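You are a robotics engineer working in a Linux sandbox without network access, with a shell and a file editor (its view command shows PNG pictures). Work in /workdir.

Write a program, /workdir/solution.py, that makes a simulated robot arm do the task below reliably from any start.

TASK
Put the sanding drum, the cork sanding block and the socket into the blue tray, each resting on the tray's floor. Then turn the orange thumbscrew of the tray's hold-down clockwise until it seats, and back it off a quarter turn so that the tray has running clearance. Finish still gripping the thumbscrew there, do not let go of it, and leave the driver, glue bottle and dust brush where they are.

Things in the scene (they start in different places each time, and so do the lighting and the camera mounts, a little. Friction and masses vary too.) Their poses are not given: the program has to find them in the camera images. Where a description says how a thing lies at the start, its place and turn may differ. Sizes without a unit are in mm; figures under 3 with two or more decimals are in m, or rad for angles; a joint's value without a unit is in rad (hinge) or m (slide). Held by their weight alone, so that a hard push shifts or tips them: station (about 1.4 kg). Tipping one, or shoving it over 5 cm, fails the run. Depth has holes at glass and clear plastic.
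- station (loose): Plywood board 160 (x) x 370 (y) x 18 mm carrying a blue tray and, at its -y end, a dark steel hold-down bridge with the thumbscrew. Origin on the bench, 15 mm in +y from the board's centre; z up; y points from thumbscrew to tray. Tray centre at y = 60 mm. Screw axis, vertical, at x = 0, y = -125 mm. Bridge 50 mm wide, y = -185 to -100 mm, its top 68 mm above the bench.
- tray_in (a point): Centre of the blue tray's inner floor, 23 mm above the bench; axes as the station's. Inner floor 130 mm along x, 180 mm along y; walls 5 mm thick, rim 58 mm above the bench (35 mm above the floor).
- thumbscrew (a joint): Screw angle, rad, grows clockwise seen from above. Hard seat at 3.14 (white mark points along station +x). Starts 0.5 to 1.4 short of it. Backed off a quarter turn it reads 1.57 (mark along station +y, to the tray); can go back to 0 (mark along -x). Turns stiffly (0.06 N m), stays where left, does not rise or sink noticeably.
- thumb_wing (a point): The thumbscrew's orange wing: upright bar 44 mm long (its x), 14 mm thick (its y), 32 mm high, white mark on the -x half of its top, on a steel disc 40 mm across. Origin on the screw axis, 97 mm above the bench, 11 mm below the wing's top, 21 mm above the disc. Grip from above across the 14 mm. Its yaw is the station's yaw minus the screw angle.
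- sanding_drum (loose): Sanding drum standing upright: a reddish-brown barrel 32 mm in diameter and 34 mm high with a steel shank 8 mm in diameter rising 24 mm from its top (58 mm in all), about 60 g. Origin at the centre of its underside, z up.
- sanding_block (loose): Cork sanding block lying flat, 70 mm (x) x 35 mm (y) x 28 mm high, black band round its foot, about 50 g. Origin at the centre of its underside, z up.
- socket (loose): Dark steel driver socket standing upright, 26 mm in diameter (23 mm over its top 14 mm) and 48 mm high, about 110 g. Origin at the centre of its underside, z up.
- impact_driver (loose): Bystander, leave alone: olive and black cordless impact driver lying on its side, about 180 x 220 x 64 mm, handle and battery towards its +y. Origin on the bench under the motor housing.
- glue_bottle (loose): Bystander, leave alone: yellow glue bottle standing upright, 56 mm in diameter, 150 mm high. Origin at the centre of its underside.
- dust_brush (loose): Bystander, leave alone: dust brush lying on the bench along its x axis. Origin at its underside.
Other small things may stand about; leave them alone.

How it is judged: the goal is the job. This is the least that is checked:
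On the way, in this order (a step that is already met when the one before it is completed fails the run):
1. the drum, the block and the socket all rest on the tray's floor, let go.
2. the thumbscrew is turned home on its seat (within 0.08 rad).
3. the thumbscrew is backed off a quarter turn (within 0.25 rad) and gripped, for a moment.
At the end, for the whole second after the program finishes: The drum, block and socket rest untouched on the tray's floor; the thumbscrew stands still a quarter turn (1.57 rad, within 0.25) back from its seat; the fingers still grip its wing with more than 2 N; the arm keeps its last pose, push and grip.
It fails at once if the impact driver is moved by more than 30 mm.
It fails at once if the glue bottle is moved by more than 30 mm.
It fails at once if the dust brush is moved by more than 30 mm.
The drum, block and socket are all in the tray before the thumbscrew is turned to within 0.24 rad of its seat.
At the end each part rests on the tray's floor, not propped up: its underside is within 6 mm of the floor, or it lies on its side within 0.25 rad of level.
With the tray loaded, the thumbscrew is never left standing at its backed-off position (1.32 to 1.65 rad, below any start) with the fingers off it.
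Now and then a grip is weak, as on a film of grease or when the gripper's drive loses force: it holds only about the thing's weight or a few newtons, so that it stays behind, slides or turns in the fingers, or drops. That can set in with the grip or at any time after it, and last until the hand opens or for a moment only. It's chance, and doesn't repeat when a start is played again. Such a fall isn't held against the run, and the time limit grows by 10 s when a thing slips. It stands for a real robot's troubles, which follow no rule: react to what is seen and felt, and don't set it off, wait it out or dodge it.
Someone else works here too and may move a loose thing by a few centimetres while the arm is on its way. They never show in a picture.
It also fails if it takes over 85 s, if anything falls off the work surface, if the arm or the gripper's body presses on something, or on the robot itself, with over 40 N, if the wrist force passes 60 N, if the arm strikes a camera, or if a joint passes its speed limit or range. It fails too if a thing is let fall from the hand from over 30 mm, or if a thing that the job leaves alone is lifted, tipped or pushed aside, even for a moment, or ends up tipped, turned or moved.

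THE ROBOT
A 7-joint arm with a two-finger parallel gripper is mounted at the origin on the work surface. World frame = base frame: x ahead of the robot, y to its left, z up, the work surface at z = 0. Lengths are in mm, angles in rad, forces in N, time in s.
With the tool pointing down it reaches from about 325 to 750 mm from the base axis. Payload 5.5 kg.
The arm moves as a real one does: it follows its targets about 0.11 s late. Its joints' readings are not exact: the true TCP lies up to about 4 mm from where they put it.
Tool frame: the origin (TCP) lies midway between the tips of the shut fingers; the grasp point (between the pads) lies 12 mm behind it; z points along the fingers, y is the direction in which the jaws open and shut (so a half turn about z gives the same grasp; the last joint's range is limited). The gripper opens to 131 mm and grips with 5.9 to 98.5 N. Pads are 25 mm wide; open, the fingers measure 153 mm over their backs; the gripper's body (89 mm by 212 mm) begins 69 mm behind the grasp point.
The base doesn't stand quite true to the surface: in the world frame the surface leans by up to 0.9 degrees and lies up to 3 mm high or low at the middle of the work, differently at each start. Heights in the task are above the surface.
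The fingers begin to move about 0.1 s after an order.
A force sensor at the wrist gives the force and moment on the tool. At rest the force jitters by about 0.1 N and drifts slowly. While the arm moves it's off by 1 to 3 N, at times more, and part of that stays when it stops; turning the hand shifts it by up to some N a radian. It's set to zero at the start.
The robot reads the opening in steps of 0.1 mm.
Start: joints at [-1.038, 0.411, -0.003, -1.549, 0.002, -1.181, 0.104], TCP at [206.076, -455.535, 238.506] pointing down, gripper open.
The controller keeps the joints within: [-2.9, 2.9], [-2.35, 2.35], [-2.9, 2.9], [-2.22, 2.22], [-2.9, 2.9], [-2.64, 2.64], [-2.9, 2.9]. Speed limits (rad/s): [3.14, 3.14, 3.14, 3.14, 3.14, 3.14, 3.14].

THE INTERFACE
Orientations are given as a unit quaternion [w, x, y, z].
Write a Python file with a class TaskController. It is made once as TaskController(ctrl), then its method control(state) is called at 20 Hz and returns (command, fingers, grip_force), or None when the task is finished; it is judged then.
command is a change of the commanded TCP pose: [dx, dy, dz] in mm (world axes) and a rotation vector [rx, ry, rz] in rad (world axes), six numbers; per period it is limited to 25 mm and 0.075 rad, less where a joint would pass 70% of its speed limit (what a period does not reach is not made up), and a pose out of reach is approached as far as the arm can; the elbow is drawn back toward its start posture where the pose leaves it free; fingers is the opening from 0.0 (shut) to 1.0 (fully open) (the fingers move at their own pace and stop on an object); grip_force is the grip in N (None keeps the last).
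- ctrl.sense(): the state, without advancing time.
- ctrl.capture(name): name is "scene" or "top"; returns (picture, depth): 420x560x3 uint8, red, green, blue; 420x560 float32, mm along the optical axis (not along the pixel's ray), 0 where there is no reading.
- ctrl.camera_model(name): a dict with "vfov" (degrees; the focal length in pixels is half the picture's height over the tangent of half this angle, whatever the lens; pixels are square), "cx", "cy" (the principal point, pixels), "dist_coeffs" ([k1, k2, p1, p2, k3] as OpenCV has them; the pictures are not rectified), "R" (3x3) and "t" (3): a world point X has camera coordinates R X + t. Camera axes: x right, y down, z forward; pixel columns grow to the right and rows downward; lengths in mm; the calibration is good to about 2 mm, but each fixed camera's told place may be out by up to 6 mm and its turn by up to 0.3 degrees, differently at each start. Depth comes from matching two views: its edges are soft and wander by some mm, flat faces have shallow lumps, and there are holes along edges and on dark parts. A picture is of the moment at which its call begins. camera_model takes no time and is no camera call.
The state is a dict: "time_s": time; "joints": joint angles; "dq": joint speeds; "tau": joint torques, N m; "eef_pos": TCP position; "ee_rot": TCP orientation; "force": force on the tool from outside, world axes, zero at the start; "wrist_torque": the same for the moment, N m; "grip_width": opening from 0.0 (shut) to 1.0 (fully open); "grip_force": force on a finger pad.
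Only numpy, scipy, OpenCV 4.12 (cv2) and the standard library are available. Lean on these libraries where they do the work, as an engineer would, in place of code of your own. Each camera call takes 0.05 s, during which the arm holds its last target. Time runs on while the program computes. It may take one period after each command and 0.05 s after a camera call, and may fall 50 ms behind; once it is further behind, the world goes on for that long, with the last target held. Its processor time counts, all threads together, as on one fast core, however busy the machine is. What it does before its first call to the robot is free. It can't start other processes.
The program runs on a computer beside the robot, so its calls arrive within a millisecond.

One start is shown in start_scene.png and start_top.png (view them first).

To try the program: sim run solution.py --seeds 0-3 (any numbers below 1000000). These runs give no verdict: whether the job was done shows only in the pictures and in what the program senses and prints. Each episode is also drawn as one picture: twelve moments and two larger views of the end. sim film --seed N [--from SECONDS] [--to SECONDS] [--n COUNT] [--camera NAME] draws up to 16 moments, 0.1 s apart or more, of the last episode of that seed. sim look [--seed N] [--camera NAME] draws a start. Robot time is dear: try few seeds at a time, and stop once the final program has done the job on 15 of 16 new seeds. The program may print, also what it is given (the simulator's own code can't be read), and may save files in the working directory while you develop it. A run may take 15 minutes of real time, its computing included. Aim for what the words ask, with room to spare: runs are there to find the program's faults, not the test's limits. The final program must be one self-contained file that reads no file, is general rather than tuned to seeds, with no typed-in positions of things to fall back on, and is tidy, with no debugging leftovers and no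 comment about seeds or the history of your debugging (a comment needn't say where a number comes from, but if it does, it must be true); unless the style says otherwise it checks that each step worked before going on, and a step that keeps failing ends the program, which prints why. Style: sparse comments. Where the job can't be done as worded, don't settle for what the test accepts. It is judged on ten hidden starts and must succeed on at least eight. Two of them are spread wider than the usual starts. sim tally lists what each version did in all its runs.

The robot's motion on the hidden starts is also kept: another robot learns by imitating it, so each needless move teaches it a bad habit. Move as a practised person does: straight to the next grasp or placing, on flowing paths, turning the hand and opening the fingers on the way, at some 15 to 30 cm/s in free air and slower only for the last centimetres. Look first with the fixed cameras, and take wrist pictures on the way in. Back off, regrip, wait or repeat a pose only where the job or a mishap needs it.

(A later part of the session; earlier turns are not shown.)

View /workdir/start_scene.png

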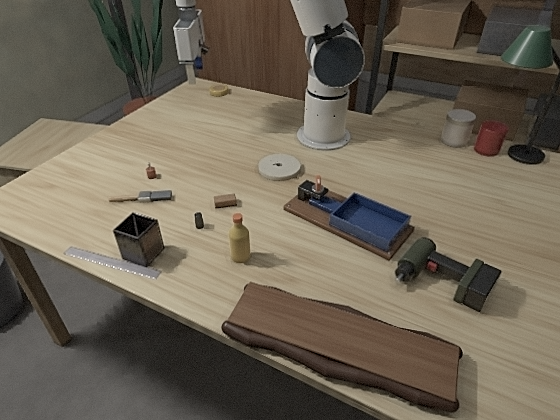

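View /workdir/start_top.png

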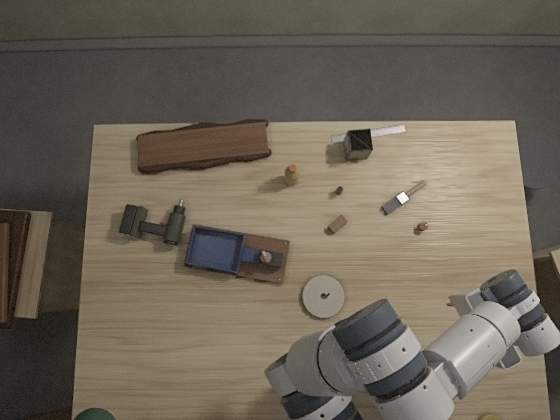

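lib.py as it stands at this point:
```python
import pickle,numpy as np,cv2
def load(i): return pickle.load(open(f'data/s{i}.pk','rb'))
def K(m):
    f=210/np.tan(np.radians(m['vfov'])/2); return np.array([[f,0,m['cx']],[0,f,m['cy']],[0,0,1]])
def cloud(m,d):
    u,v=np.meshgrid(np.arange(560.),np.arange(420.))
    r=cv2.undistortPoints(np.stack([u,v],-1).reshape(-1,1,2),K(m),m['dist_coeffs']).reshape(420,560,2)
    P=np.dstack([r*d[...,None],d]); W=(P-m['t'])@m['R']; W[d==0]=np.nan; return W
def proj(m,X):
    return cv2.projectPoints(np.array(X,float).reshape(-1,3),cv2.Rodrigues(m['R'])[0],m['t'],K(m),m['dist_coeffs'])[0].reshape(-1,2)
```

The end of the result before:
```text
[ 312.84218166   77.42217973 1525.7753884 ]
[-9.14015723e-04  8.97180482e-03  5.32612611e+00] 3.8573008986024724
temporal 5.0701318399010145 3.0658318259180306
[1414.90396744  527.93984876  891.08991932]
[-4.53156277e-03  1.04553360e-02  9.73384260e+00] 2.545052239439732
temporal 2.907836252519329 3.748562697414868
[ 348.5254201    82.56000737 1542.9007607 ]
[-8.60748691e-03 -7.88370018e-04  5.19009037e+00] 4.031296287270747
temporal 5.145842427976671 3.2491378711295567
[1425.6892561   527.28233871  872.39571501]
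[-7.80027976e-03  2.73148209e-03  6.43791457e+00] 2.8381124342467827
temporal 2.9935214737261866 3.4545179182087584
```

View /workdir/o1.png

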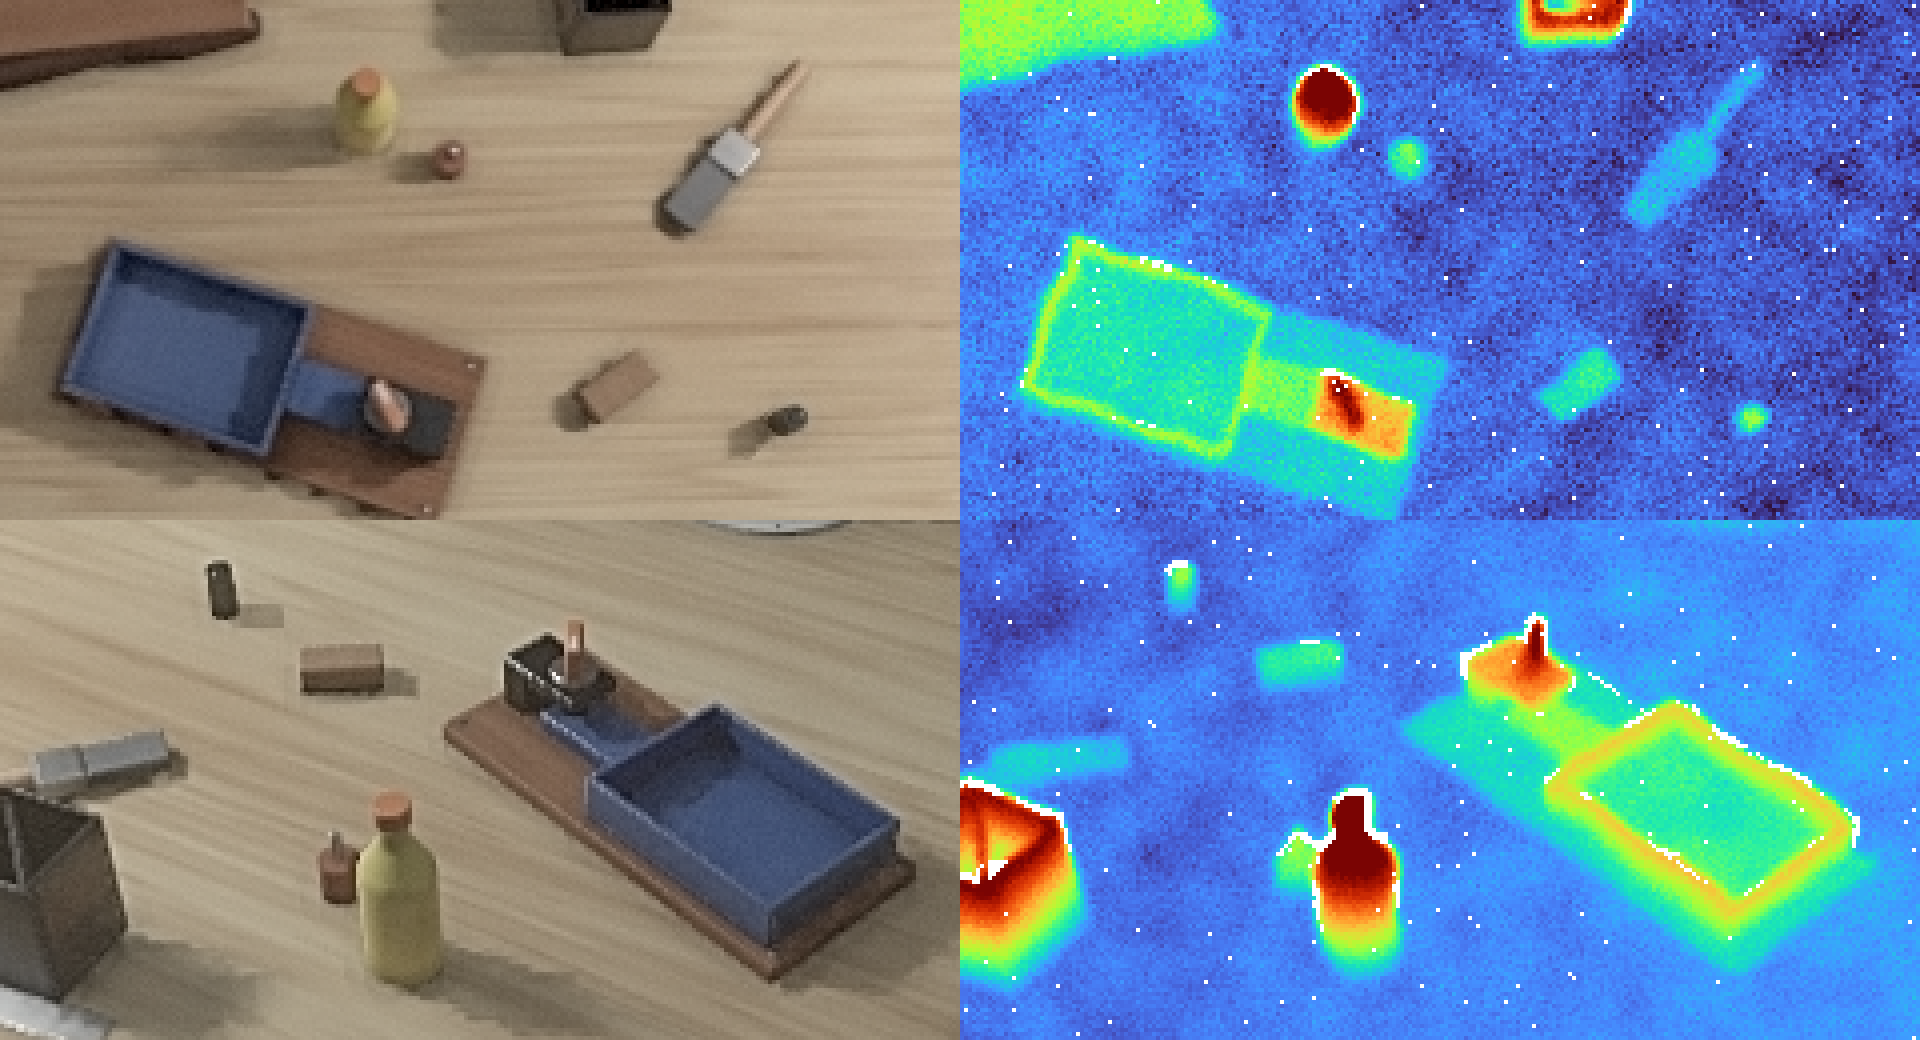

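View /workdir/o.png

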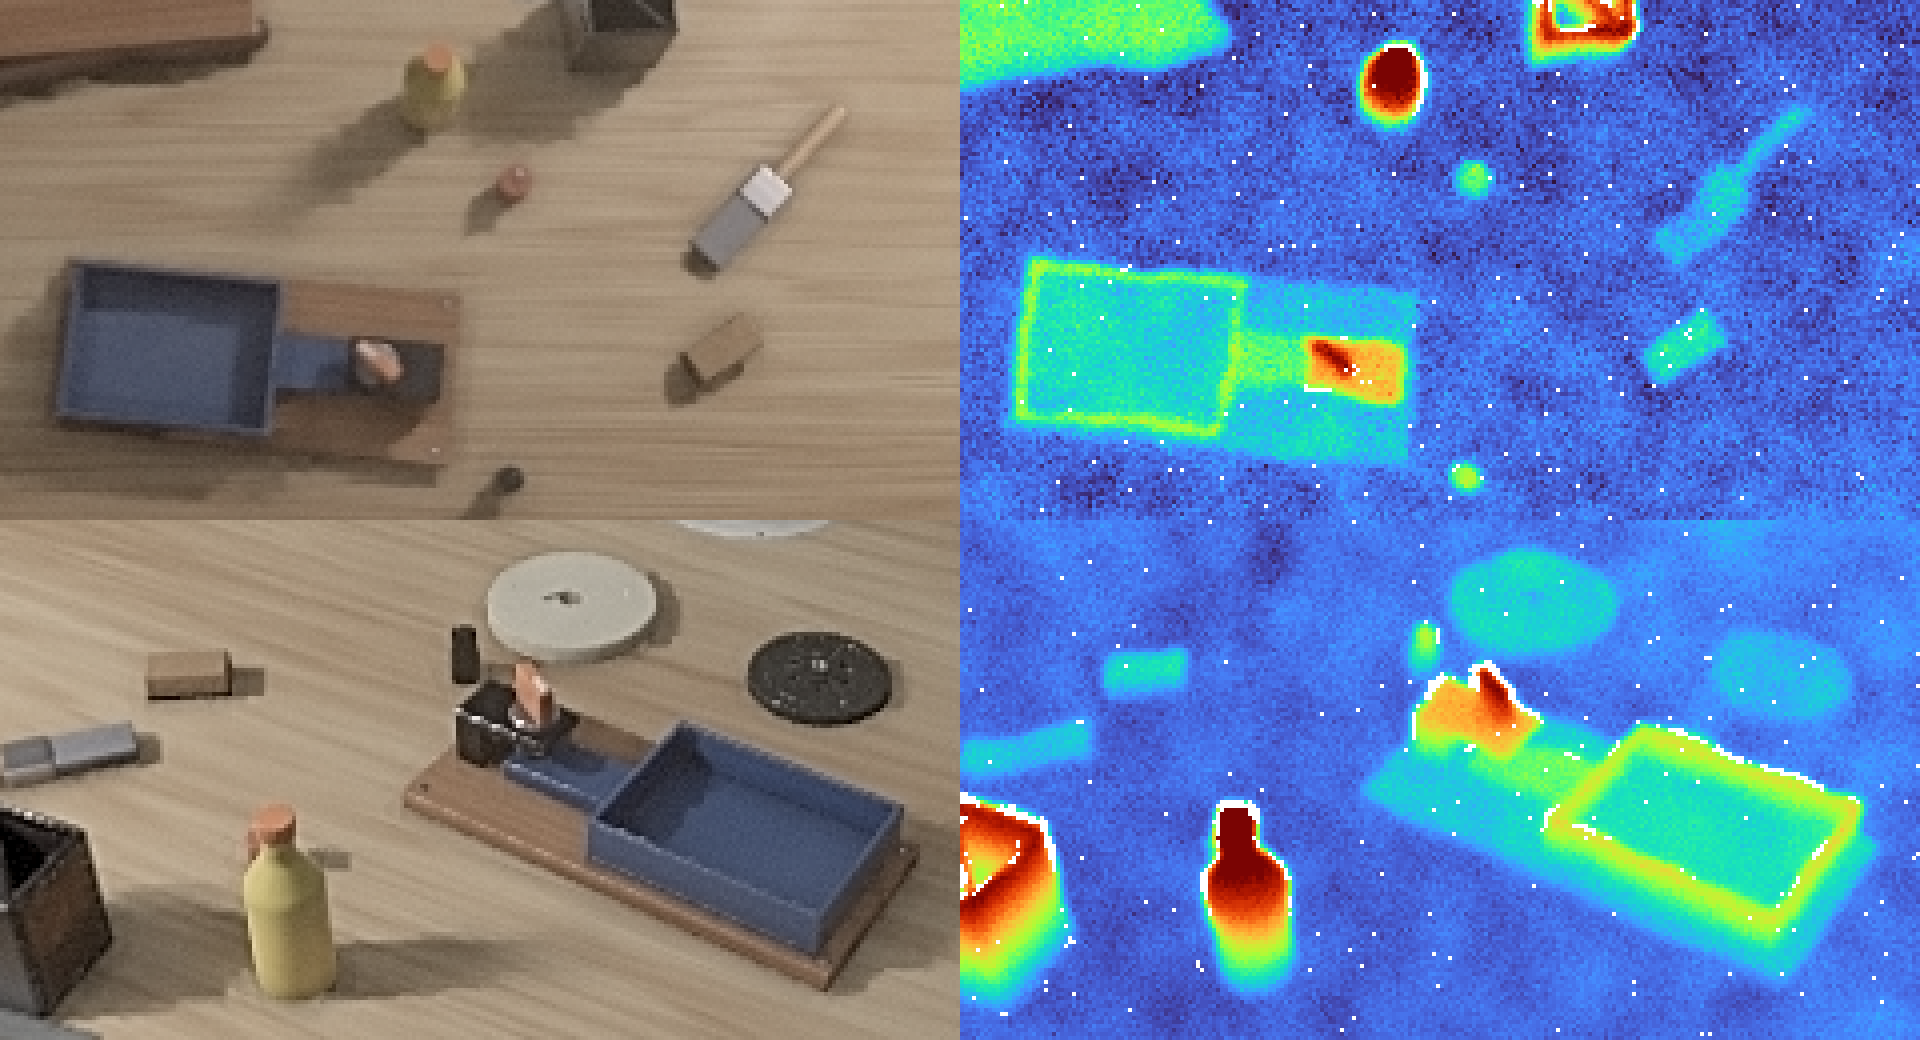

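```bash
cd /workdir; mkdir -p probe; cat > probe.py <<'E'
import numpy as np, pickle, time, os
from scipy.spatial.transform import Rotation as Ro
def rot(q): return Ro.from_quat(np.r_[q[1:],q[0]])
def down(y): return Ro.from_euler('z',y)*Ro.from_euler('x',np.pi)
class TaskController:
    def __init__(s, ctrl):
        s.c=ctrl; s.g=s.run(); s.log=[]; s.shots=[]
    def control(s, st):
        s.st=st; s.log.append(st)
        return next(s.g,None)
    def shot(s,tag,names=('scene','top')):
        for n in names:
            st=s.c.sense(); s.shots.append((tag,n,st,s.c.capture(n)))
    def run(s):
        p=s.st['eef_pos'].copy(); R=rot(s.st['ee_rot'])
        for k,(P,y,w) in enumerate([([520,-250,200],-1.2,.5),([600,-150,190],-2.0,1),([600,-150,190],-0.4,.3),([520,0,190],0.4,0.),([520,100,190],1.2,.6),([450,-300,190],-2.8,.6)]):
            p0=p.copy();R0=R; rv=(down(y)*R0.inv()).as_rotvec(); 
            if k==5: rv=np.array([0,0,-4.0])
            n=int(max(np.linalg.norm(P-p0)/9,np.linalg.norm(rv)/.045))
            for i in range(1,n+1):
                u=i/n;u=u*u*(3-2*u); pn=p0+u*(P-p0); Rn=Ro.from_rotvec(rv*u)*R0
                c=np.r_[pn-p,(Rn*R.inv()).as_rotvec()]; p,R=pn,Rn
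                s.st['cmd']=np.r_[p,R.as_quat(),w]
                yield c,w,20
                if i==n//2: s.shot('mov',('scene',))
            for i in range(8): yield np.zeros(6),w,20
            s.shot('still')
        pickle.dump(dict(log=s.log,shots=s.shots,m={n:s.c.camera_model(n) for n in('top','scene')}),open('probe/%d.pk'%(time.time()*1000),'wb'))
E
sim run probe.py --seeds 0-3; ls probe pics
cat > v3.py <<'E'
from lib import *
for i in range(16):
  d=load(i)
  for n in('top','scene'):
    m=d[n+'_m'];W=cloud(m,d[n][0][1])
    ok=(abs(W[...,2])<20)&(W[...,0]>250)&(W[...,0]<750)&(abs(W[...,1])<500)
    for it in range(4):
      A=np.c_[W[ok][:,:2]-[500,0],np.ones(ok.sum())]; p=np.linalg.lstsq(A,W[ok][:,2],rcond=None)[0]
      ok=(abs(W[...,2]-(W[...,:2]-[500,0])@p[:2]-p[2])<8)&(W[...,0]>250)&(W[...,0]<750)&(abs(W[...,1])<500)
    print(np.round(p*[1000,1000,1],1),end=' ')
  print()
E
python3 v3.py
```

```text
seed 0: ran (15.4 s)
  peaks (forces smoothed over 0.04 s; joint_speed as a share of its limit): {'wrist_N': 2.7, 'joint_speed': 0.49}
seed 1: ran (15.4 s)
  peaks (forces smoothed over 0.04 s; joint_speed as a share of its limit): {'wrist_N': 2.83, 'joint_speed': 0.49}
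seed 2: ran (15.4 s)
  peaks (forces smoothed over 0.04 s; joint_speed as a share of its limit): {'wrist_N': 2.71, 'joint_speed': 0.49}; upsets: ['sanding_drum was moved 19 mm at 6.6 s']
seed 3: ran (15.46 s, 0.06 s of it while the program computed)
  peaks (forces smoothed over 0.04 s; joint_speed as a share of its limit): {'wrist_N': 2.75, 'joint_speed': 0.49}; upsets: ['sanding_drum was moved 25 mm at 1.2 s']
seed 0 drawn, picture: /workdir/pics/film_20_0.png
seed 1 drawn, picture: /workdir/pics/film_20_1.png
seed 2 drawn, picture: /workdir/pics/film_20_2.png
seed 3 drawn, picture: /workdir/pics/film_20_3.png
4 run
pics:
film_20_0.png
film_20_1.png
film_20_2.png
film_20_3.png

probe:
1799214139754.pk
1799214140013.pk
1799214140239.pk
1799214143037.pk
[-1.   9.8  5.5] [-6.4 12.4 10.4] 
[-14.3   4.8   5.4] [-11.4   2.8  -5.6] 
[12.3  1.8 -1.8] [14.  3. -2.] 
[ 4.8 10.3 -1.7] [ 2.2 15.8 -4.7] 
[-10.7  -2.3   0.2] [-10.6  -1.9   8.5] 
[-6.4 -1.4  2.8] [-2.  -5.2 -2.7] 
[ 8.4 10.7  1.2] [ 2.7 12.7  3.1] 
[-9.6 -0.7  5.3] [-8.7  2.8  6.5] 
[-1.3 14.2 -1.3] [-3.7 10.   4.1] 
[-7.7 -5.3 -1.3] [-7.6 -0.9 -4.5] 
[ 3.1 -6.  -2.4] [ 2.8 -7.   0.6] 
[12.7 -4.1  1.3] [11.6 -9.5 -0.6] 
[-10.7  10.5   3.3] [-7.7  6.9  1.3] 
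[-4.1  4.1  7. ] [-7.6  3.9 -1. ] 
[-0.5 14.3 -4.5] [ 2.4 16.4 -8.1] 
[ 6.1 -6.6 -1.3] [ 6.9 -0.9 -4.6]
```

View /workdir/pics/film_20_2.png

```bash
cd /workdir; cat > v4.py <<'E'
from lib import *
import glob
d=pickle.load(open(sorted(glob.glob('probe/*'))[0],'rb'))
rows=[]
for n in('scene','top'):
  r=[]
  for tag,nn,st,(im,dp) in d['shots']:
    if nn==n and tag=='still':
        u,v=proj(d['m'][n],st['eef_pos']+[0,0,70])[0].astype(int)
        im=cv2.copyMakeBorder(im,100,100,100,100,0)
        r.append(cv2.resize(im[v+25:v+175,u+25:u+175,::-1],None,fx=4,fy=4,interpolation=cv2.INTER_CUBIC))
  cv2.imwrite(n+'_g.png',np.vstack([np.hstack(r[:3]),np.hstack(r[3:])]))
np.set_printoptions(precision=3,suppress=True,linewidth=200)
for s in d['log'][:110]:
    print(round(s['time_s'],2),s['eef_pos'].round(1),s.get('cmd',np.zeros(3))[:3].round(1),s['force'].round(2),s['wrist_torque'],round(s['grip_width']*131,1),s['joints'][[0,2,6]])
E
python3 v4.py
```

View /workdir/scene_g.png

View /workdir/top_g.png

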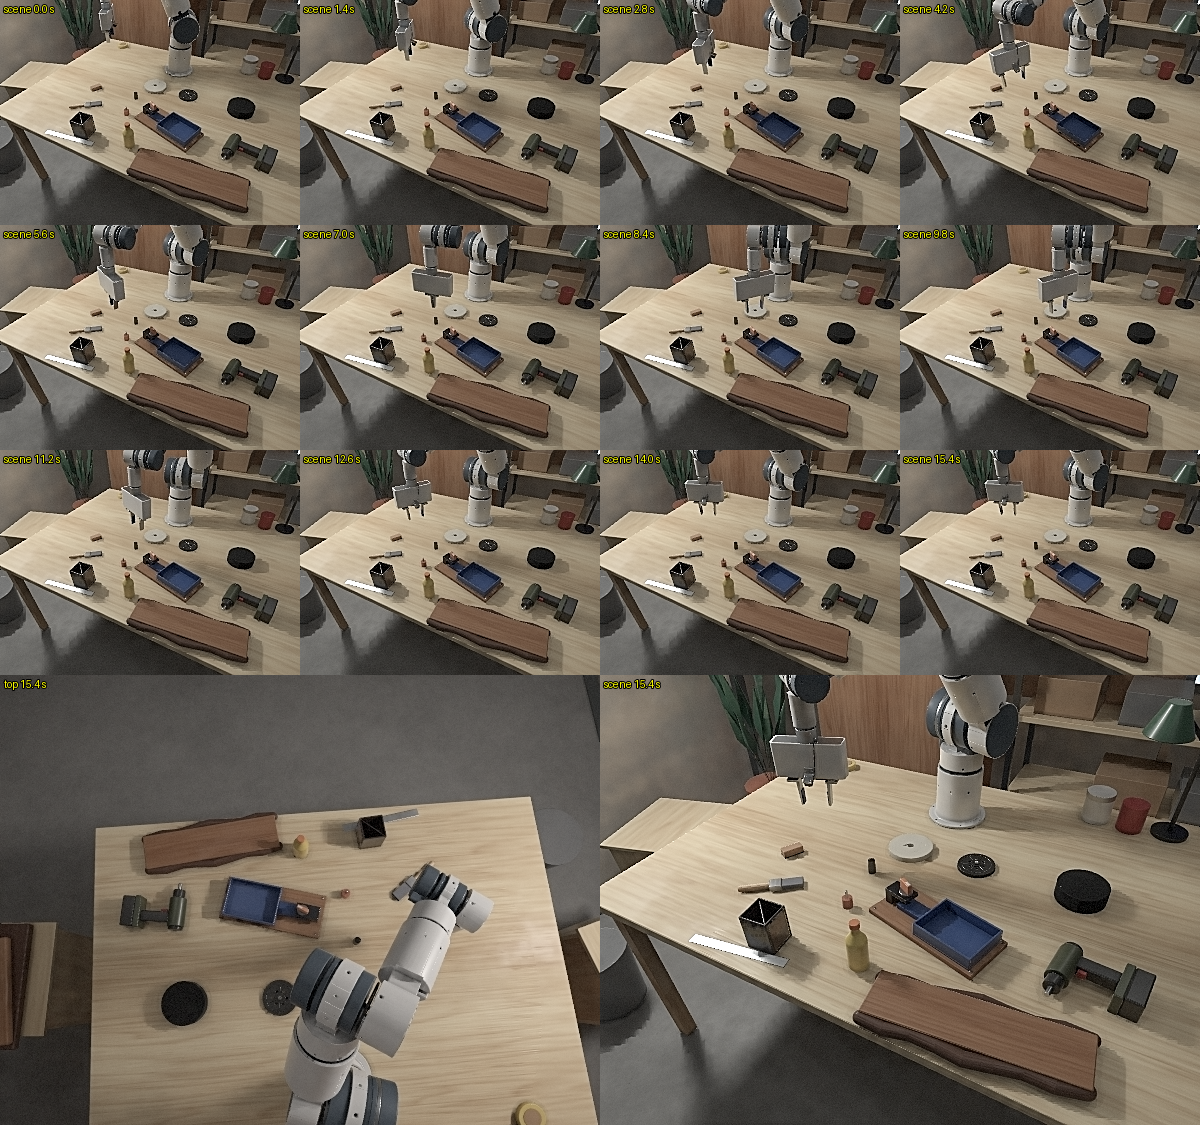

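```text
0.0 [ 206.8 -454.3  234.9] [ 207.4 -453.9  234.8] [0. 0. 0.] [-0.002 -0.002 -0.004] 131.0 [-1.038 -0.002  0.104]
0.05 [ 206.7 -454.4  235. ] [ 209.  -452.9  234.6] [-0.12 -0.25  0.4 ] [-0.021  0.017  0.002] 131.0 [-1.038 -0.002  0.104]
0.1 [ 206.8 -454.4  235. ] [ 211.6 -451.2  234.3] [-0.33 -0.21  0.18] [-0.012  0.025  0.   ] 131.0 [-1.038 -0.002  0.104]
0.15 [ 206.8 -454.3  234.9] [ 215.2 -448.8  234. ] [-0.68 -0.39  0.15] [-0.037  0.054  0.005] 125.8 [-1.038 -0.002  0.106]
0.2 [ 207.8 -453.8  235. ] [ 219.7 -445.9  233.5] [-1.24 -0.78  0.71] [-0.058  0.119 -0.007] 116.5 [-1.035 -0.003  0.111]
0.25 [ 210.8 -452.8  235.3] [ 225.  -442.4  232.9] [-1.25 -0.13 -0.55] [-0.028  0.076  0.007] 105.6 [-1.029 -0.002  0.118]
0.3 [ 214.9 -451.3  236. ] [ 231.1 -438.5  232.2] [-0.76 -0.66 -0.25] [-0.085  0.019  0.001] 94.0 [-1.021 -0.002  0.127]
0.35 [ 219.3 -448.2  236. ] [ 238.  -434.   231.4] [-0.95 -0.68 -0.29] [-0.04   0.061  0.001] 82.5 [-1.01  -0.002  0.139]
0.4 [ 224.4 -444.3  235.7] [ 245.5 -429.1  230.6] [-0.56 -0.16 -0.17] [-0.004  0.034 -0.008] 72.0 [-0.997 -0.002  0.153]
0.45 [ 230.  -440.2  235.4] [ 253.6 -423.8  229.7] [-0.92 -0.51 -0.15] [-0.01   0.056 -0.005] 67.8 [-0.982 -0.002  0.17 ]
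0.5 [ 236.5 -435.9  235. ] [ 262.4 -418.1  228.7] [-1.49 -1.53  0.54] [-0.036  0.07  -0.003] 66.3 [-0.967 -0.002  0.188]
0.55 [ 244.1 -431.   234.2] [ 271.6 -412.   227.7] [-0.35 -0.17  0.81] [-0.029  0.056 -0.005] 65.8 [-0.949  0.     0.208]
0.6 [ 252.5 -425.6  233.3] [ 281.3 -405.7  226.6] [-0.72  0.34  0.55] [-0.021  0.034  0.002] 65.6 [-0.931  0.002  0.23 ]
0.65 [ 261.2 -420.   232.4] [ 291.4 -399.1  225.5] [-0.26 -0.23  0.39] [-0.02   0.043  0.006] 65.5 [-0.911  0.004  0.253]
0.7 [ 270.5 -414.   231.4] [ 301.9 -392.3  224.3] [-0.2   0.02  0.37] [-0.017  0.034 -0.003] 65.5 [-0.891  0.007  0.278]
0.75 [ 280.2 -407.6  230.4] [ 312.7 -385.2  223.1] [-0.45 -0.31  0.18] [-0.007  0.04  -0.   ] 65.5 [-0.869  0.01   0.304]
0.8 [ 290.4 -401.1  229.6] [ 323.7 -378.1  221.9] [-0.66  0.08 -1.22] [-0.005  0.04  -0.005] 65.5 [-0.847  0.013  0.331]
0.85 [ 301.  -394.4  229.2] [ 334.9 -370.7  220.6] [-0.32  1.39 -0.64] [-0.007  0.034 -0.008] 65.5 [-0.824  0.016  0.36 ]
0.9 [ 312.  -387.6  229.1] [ 346.3 -363.3  219.4] [ 0.07  0.66 -0.65] [-0.003  0.02  -0.001] 65.5 [-0.801  0.02   0.389]
0.95 [ 322.9 -380.3  228.8] [ 357.7 -355.9  218.1] [-0.05 -0.34  0.43] [-0.015  0.009 -0.005] 65.5 [-0.778  0.024  0.418]
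1.0 [ 333.5 -372.4  227.5] [ 369.1 -348.4  216.8] [-0.15 -0.12  0.33] [-0.032  0.001 -0.005] 65.5 [-0.755  0.029  0.448]
1.1 [ 353.3 -356.8  223.8] [ 380.6 -341.   215.5] [ 3.21  2.15 -0.95] [ 0.218 -0.282  0.009] 65.5 [-0.713  0.039  0.496]
1.15 [ 358.8 -353.3  223.2] [ 391.9 -333.6  214.3] [-1.59 -0.28 -0.14] [-0.011  0.121 -0.002] 65.5 [-0.701  0.04   0.517]
1.2 [ 365.9 -349.4  222.6] [ 403.1 -326.2  213. ] [-2.64 -2.23 -0.09] [-0.173  0.257 -0.008] 65.5 [-0.685  0.042  0.543]
1.25 [ 377.  -342.5  221.5] [ 414.1 -319.1  211.8] [-0.81 -0.7   0.65] [-0.012  0.041 -0.002] 65.5 [-0.665  0.047  0.57 ]
1.3 [ 389.  -335.   220.2] [ 424.9 -312.   210.6] [-0.25 -0.61  0.09] [ 0.019  0.009 -0.005] 65.5 [-0.643  0.053  0.598]
1.35 [ 400.8 -327.6  218.9] [ 435.4 -305.2  209.4] [-0.49 -0.69  1.08] [ 0.014  0.005 -0.007] 65.5 [-0.622  0.059  0.626]
1.4 [ 412.6 -320.5  217.6] [ 445.5 -298.6  208.3] [ 0.25 -0.5  -0.35] [ 0.005 -0.014 -0.001] 65.5 [-0.602  0.064  0.654]
1.45 [ 423.6 -313.5  216.3] [ 455.2 -292.3  207.2] [ 1.11 -0.58  0.39] [ 0.013 -0.011 -0.001] 65.5 [-0.583  0.07   0.681]
1.5 [ 434.  -306.6  215.1] [ 464.5 -286.2  206.2] [-0.76 -0.12 -0.92] [0.015 0.014 0.001] 65.5 [-0.564  0.075  0.706]
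1.55 [ 444.1 -299.9  213.9] [ 473.2 -280.5  205.2] [ 0.3  -1.21 -0.26] [ 0.025  0.001 -0.001] 65.5 [-0.547  0.08   0.731]
1.6 [ 453.8 -293.5  212.8] [ 481.4 -275.2  204.3] [-0.42 -0.77  1.3 ] [ 0.022  0.001 -0.   ] 65.5 [-0.531  0.085  0.754]
1.65 [ 463.1 -287.4  211.7] [ 488.9 -270.3  203.5] [-0.69 -0.06  0.46] [ 0.032 -0.001 -0.003] 65.5 [-0.516  0.09   0.776]
1.7 [ 471.8 -281.7  210.7] [ 495.7 -265.8  202.7] [0.46 0.   1.02] [ 0.025 -0.015 -0.009] 65.5 [-0.502  0.095  0.796]
1.75 [ 480.  -276.3  209.7] [ 501.8 -261.8  202. ] [ 0.56 -0.62  0.62] [ 0.027 -0.01   0.004] 65.5 [-0.489  0.1    0.815]
1.8 [ 487.5 -271.3  208.8] [ 507.2 -258.4  201.4] [ 0.28 -0.36 -0.13] [ 0.03  -0.015  0.001] 65.5 [-0.477  0.104  0.832]
1.85 [ 494.4 -266.7  207.9] [ 511.6 -255.5  200.9] [ 0.05 -0.89  0.15] [ 0.032 -0.023  0.001] 65.5 [-0.467  0.108  0.848]
1.9 [ 500.5 -262.7  207.2] [ 515.2 -253.1  200.5] [ 0.03 -0.49 -0.77] [ 0.043 -0.008  0.002] 65.5 [-0.457  0.111  0.861]
1.95 [ 505.9 -259.3  206.4] [ 517.8 -251.4  200.2] [ 0.6  -1.04  0.27] [ 0.033 -0.025 -0.   ] 65.5 [-0.45   0.115  0.873]
2.0 [ 510.4 -256.4  205.5] [ 519.5 -250.4  200.1] [0.06 0.2  0.4 ] [ 0.04  -0.031 -0.002] 65.5 [-0.443  0.117  0.883]
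2.05 [ 514.  -254.1  204.7] [ 520. -250.  200.] [-0.21  0.17 -0.05] [ 0.041 -0.037 -0.007] 65.5 [-0.438  0.12   0.89 ]
2.1 [ 516.6 -252.5  204.1] [0. 0. 0.] [-0.3  -0.05 -0.01] [ 0.047 -0.036  0.003] 65.5 [-0.434  0.121  0.896]
2.15 [ 518.1 -251.6  203.7] [0. 0. 0.] [-0.03  0.08  0.07] [ 0.045 -0.037 -0.002] 65.5 [-0.432  0.121  0.899]
2.2 [ 518.7 -251.3  203.6] [0. 0. 0.] [-0.17  0.06 -0.25] [ 0.022 -0.004  0.003] 65.5 [-0.431  0.121  0.901]
2.25 [ 518.9 -251.3  203.6] [0. 0. 0.] [-0.41 -0.2  -0.07] [ 0.002  0.018 -0.006] 65.5 [-0.431  0.121  0.901]
2.3 [ 519.1 -251.3  203.7] [0. 0. 0.] [-0.29 -0.35 -0.06] [ 0.007  0.027 -0.004] 65.5 [-0.431  0.121  0.901]
2.35 [ 519.3 -251.2  203.8] [0. 0. 0.] [-0.23 -0.22  0.04] [ 0.009  0.018 -0.003] 65.5 [-0.43   0.121  0.901]
2.4 [ 519.6 -251.1  203.8] [0. 0. 0.] [-0.49 -0.29  0.5 ] [ 0.007  0.021 -0.009] 65.5 [-0.43   0.121  0.901]
2.45 [ 519.8 -250.8  203.8] [0. 0. 0.] [-0.34 -0.43 -0.05] [0.01  0.022 0.002] 65.5 [-0.429  0.121  0.901]
2.5 [ 520.  -250.6  203.7] [ 520.8 -249.   199.9] [-0.3  -0.56 -0.19] [ 0.012  0.017 -0.003] 65.5 [-0.429  0.121  0.901]
2.65 [ 520.2 -250.4  203.5] [ 523.1 -246.2  199.6] [-0.03  0.19 -0.42] [0.04  0.011 0.001] 65.5 [-0.427  0.12   0.901]
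2.7 [ 520.  -251.   203.7] [ 526.6 -241.8  199.2] [-0.46 -0.45 -0.62] [-0.016  0.029  0.004] 65.5 [-0.427  0.118  0.904]
2.75 [ 520.3 -251.   203.9] [ 531.2 -236.   198.6] [-0.96 -1.31 -0.02] [-0.091  0.1    0.015] 70.5 [-0.423  0.115  0.919]
2.8 [ 522.1 -249.   203.8] [ 536.7 -229.1  197.9] [-0.91 -1.91 -0.14] [-0.093  0.092  0.003] 80.0 [-0.416  0.111  0.947]
2.85 [ 525.5 -244.9  203.5] [ 542.9 -221.4  197.1] [-0.17 -1.33  0.17] [-0.071  0.078  0.007] 90.9 [-0.403  0.105  0.989]
2.9 [ 530.2 -239.1  202.9] [ 549.5 -213.1  196.3] [-1.35 -0.79 -0.96] [-0.044  0.059  0.014] 102.5 [-0.387  0.099  1.042]
2.95 [ 535.7 -232.1  202.2] [ 556.5 -204.4  195.4] [-1.06 -1.21 -0.54] [-0.031  0.049  0.007] 114.0 [-0.368  0.092  1.105]
3.0 [ 541.9 -224.2  201.3] [ 563.5 -195.6  194.6] [-0.93 -0.76 -0.46] [-0.02   0.041  0.001] 124.5 [-0.347  0.084  1.177]
3.1 [ 554.5 -207.2  199. ] [ 570.5 -186.9  193.7] [ 0.09  1.71 -0.78] [ 0.236 -0.164  0.034] 130.2 [-0.306  0.072  1.299]
3.15 [ 558.  -202.3  198.3] [ 577.1 -178.6  192.9] [-1.44  0.36 -0.57] [0.045 0.083 0.019] 130.7 [-0.292  0.066  1.357]
3.2 [ 562.5 -198.   198.3] [ 583.3 -170.9  192.1] [-1.61 -2.72  0.18] [-0.203  0.136  0.006] 130.9 [-0.277  0.058  1.427]
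3.25 [ 569.2 -190.2  197.8] [ 588.8 -164.   191.4] [ 0.08 -1.73 -0.3 ] [-0.058  0.033 -0.006] 131.0 [-0.257  0.05   1.502]
3.3 [ 576.2 -181.   196.7] [ 593.4 -158.2  190.8] [ 0.67 -0.27 -0.09] [ 0.056 -0.02   0.004] 131.0 [-0.237  0.045  1.577]
3.35 [ 582.5 -172.5  195.5] [ 596.9 -153.8  190.4] [ 0.08 -0.5  -0.61] [ 0.059 -0.027 -0.004] 131.0 [-0.218  0.04   1.648]
3.4 [ 588.  -165.   194.4] [ 599.2 -151.   190.1] [-0.22 -0.16 -0.48] [ 0.073 -0.034 -0.01 ] 131.0 [-0.202  0.035  1.711]
3.45 [ 592.6 -158.9  193.5] [ 600. -150.  190.] [-0.38  0.56 -0.21] [ 0.085 -0.042 -0.014] 131.0 [-0.189  0.032  1.764]
3.5 [ 596.1 -154.1  192.8] [0. 0. 0.] [ 0.14  0.03 -0.1 ] [ 0.097 -0.052 -0.008] 131.0 [-0.179  0.031  1.805]
3.55 [ 598.4 -151.   192.3] [0. 0. 0.] [0.09 1.25 0.14] [ 0.1   -0.056 -0.011] 131.0 [-0.174  0.03   1.831]
3.6 [ 599.3 -149.8  192.1] [0. 0. 0.] [ 0.16  0.68 -0.23] [ 0.111 -0.053 -0.006] 131.0 [-0.171  0.03   1.845]
3.65 [ 599.  -150.5  192.3] [0. 0. 0.] [-0.05 -0.45  0.03] [ 0.038  0.02  -0.007] 131.0 [-0.172  0.03   1.853]
3.7 [ 598.8 -151.4  192.6] [0. 0. 0.] [-0.4  -1.36  0.25] [-0.077  0.026 -0.002] 131.0 [-0.173  0.029  1.857]
3.75 [ 598.8 -150.8  192.3] [0. 0. 0.] [-0.3   0.27 -0.2 ] [ 0.053  0.021 -0.003] 131.0 [-0.173  0.03   1.859]
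3.8 [ 599.  -150.6  192.2] [0. 0. 0.] [-0.03  0.09 -0.13] [ 0.035  0.009 -0.004] 131.0 [-0.174  0.031  1.86 ]
3.85 [ 599.3 -150.9  192.1] [0. 0. 0.] [-0.38 -0.66  0.21] [-0.006  0.021  0.   ] 131.0 [-0.176  0.034  1.862]
3.9 [ 599.6 -151.1  191.9] [ 600. -150.  190.] [-0.07 -0.41  0.07] [-0.004  0.008  0.003] 131.0 [-0.177  0.037  1.863]
4.05 [ 599.5 -151.2  192.5] [ 600. -150.  190.] [-0.28 -0.41  0.2 ] [0.009 0.01  0.001] 131.0 [-0.181  0.042  1.864]
4.1 [ 599.3 -151.3  192.9] [ 600. -150.  190.] [-0.3  -0.28  0.16] [0.009 0.013 0.   ] 131.0 [-0.181  0.044  1.864]
4.15 [ 599.1 -151.4  193.1] [ 600. -150.  190.] [ 0.1  -0.48 -0.19] [ 0.009  0.01  -0.01 ] 125.8 [-0.183  0.046  1.861]
4.2 [ 598.9 -151.3  193.3] [ 600. -150.  190.] [ 0.57 -0.35  0.04] [ 0.005  0.017 -0.   ] 116.5 [-0.185  0.05   1.85 ]
4.25 [ 598.6 -151.2  193.3] [ 600. -150.  190.] [ 0.01 -0.37 -0.08] [0.013 0.016 0.001] 105.6 [-0.188  0.056  1.834]
4.3 [ 598.3 -151.1  193.4] [ 600. -150.  190.] [ 0.07 -0.28  0.21] [ 0.015  0.033 -0.002] 94.0 [-0.191  0.062  1.812]
4.35 [ 598.3 -151.1  193.5] [ 600. -150.  190.] [-0.3  -0.8  -0.28] [0.013 0.017 0.   ] 82.5 [-0.196  0.07   1.786]
4.4 [ 598.3 -151.2  193.5] [ 600. -150.  190.] [ 0.13 -0.42  0.23] [ 0.01   0.013 -0.002] 70.8 [-0.2    0.078  1.754]
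4.45 [ 598.3 -151.3  193.5] [ 600. -150.  190.] [-0.45 -0.36  0.44] [ 0.011  0.012 -0.002] 59.0 [-0.205  0.087  1.717]
4.5 [ 598.3 -151.3  193.5] [ 600. -150.  190.] [-0.34 -0.11 -0.08] [ 0.012  0.009 -0.002] 47.7 [-0.211  0.097  1.676]
4.55 [ 598.3 -151.4  193.6] [ 600. -150.  190.] [-0.08  0.31  0.13] [ 0.006  0.002 -0.003] 42.3 [-0.217  0.108  1.631]
4.6 [ 598.3 -151.4  193.6] [ 600. -150.  190.] [-0.05 -0.05  0.26] [0.016 0.005 0.   ] 40.4 [-0.224  0.119  1.583]
4.65 [ 598.3 -151.4  193.6] [ 600. -150.  190.] [-0.06 -0.09  0.15] [ 0.007  0.007 -0.004] 39.7 [-0.231  0.131  1.531]
4.7 [ 598.2 -151.5  193.6] [ 600. -150.  190.] [0.18 0.03 0.65] [ 0.01   0.006 -0.002] 39.4 [-0.238  0.143  1.476]
4.75 [ 598.2 -151.5  193.6] [ 600. -150.  190.] [ 0.2  -0.15 -0.12] [ 0.011  0.011 -0.003] 39.4 [-0.245  0.156  1.419]
4.8 [ 598.2 -151.6  193.7] [ 600. -150.  190.] [-0.13 -0.07 -1.12] [ 0.013  0.012 -0.004] 39.3 [-0.253  0.168  1.361]
4.85 [ 598.2 -151.6  193.7] [ 600. -150.  190.] [-0.34  0.45 -1.1 ] [0.011 0.01  0.008] 39.3 [-0.26   0.181  1.3  ]
4.95 [ 598.2 -151.8  193.9] [ 600. -150.  190.] [-0.98 -0.18 -0.21] [ 0.001  0.019 -0.006] 39.3 [-0.274  0.203  1.203]
5.0 [ 598.3 -151.8  193.9] [ 600. -150.  190.] [-0.11 -0.33 -0.31] [ 0.023  0.005 -0.013] 39.3 [-0.278  0.21   1.159]
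5.05 [ 598.2 -151.8  193.8] [ 600. -150.  190.] [ 0.11 -0.45 -0.4 ] [ 0.022  0.007 -0.001] 39.3 [-0.284  0.22   1.105]
5.1 [ 598.1 -151.8  193.7] [ 600. -150.  190.] [-0.33 -0.97 -0.16] [ 0.006  0.015 -0.003] 39.3 [-0.291  0.231  1.047]
5.15 [ 598.2 -151.8  193.7] [ 600. -150.  190.] [ 0.01 -0.16 -0.04] [ 0.021  0.013 -0.001] 39.3 [-0.299  0.243  0.987]
5.2 [ 598.2 -151.7  193.8] [ 600. -150.  190.] [-0.46 -0.3  -0.21] [ 0.027  0.012 -0.001] 39.3 [-0.306  0.254  0.926]
5.25 [ 598.2 -151.8  193.8] [ 600. -150.  190.] [ 0.07 -0.99  0.2 ] [ 0.022  0.017 -0.005] 39.3 [-0.313  0.265  0.866]
5.3 [ 598.2 -151.9  193.9] [ 600. -150.  190.] [ 0.1  -0.21 -0.51] [0.012 0.012 0.005] 39.3 [-0.32   0.276  0.808]
5.35 [ 598.2 -152.   193.9] [ 600. -150.  190.] [ 0.34 -0.    0.11] [0.014 0.011 0.002] 39.3 [-0.326  0.285  0.752]
5.4 [ 598.2 -152.   193.9] [ 600. -150.  190.] [-0.11  0.12  0.27] [0.019 0.013 0.008] 39.3 [-0.332  0.294  0.699]
5.45 [ 598.2 -152.   193.9] [ 600. -150.  190.] [ 0.15 -0.19  0.38] [ 0.013  0.01  -0.001] 39.3 [-0.337  0.302  0.648]
5.5 [ 598.2 -152.1  194. ] [ 600. -150.  190.] [-0.42 -0.31 -0.41] [0.008 0.013 0.007] 39.3 [-0.342  0.309  0.601]
5.55 [ 598.2 -152.1  194. ] [ 600. -150.  190.] [ 0.28 -0.38 -0.53] [0.022 0.014 0.012] 39.3 [-0.346  0.316  0.557]
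5.6 [ 598.1 -152.1  194. ] [ 600. -150.  190.] [-0.2  -0.12 -0.05] [0.013 0.008 0.004] 39.3 [-0.35   0.321  0.518]
5.65 [ 598.2 -152.1  194. ] [ 600. -150.  190.] [0.03 0.05 0.29] [ 0.026  0.019 -0.003] 39.3 [-0.352  0.325  0.483]
5.7 [ 598.2 -152.1  194. ] [ 600. -150.  190.] [-0.54  0.39  0.3 ] [0.014 0.009 0.003] 39.3 [-0.354  0.327  0.454]
5.75 [ 598.2 -152.1  194. ] [ 600. -150.  190.] [-0.02  0.14  0.34] [0.023 0.016 0.001] 39.3 [-0.355  0.329  0.429]
5.8 [ 598.2 -152.1  194. ] [0. 0. 0.] [-0.29 -0.3  -0.19] [0.005 0.02  0.006] 39.3 [-0.355  0.329  0.411]
```

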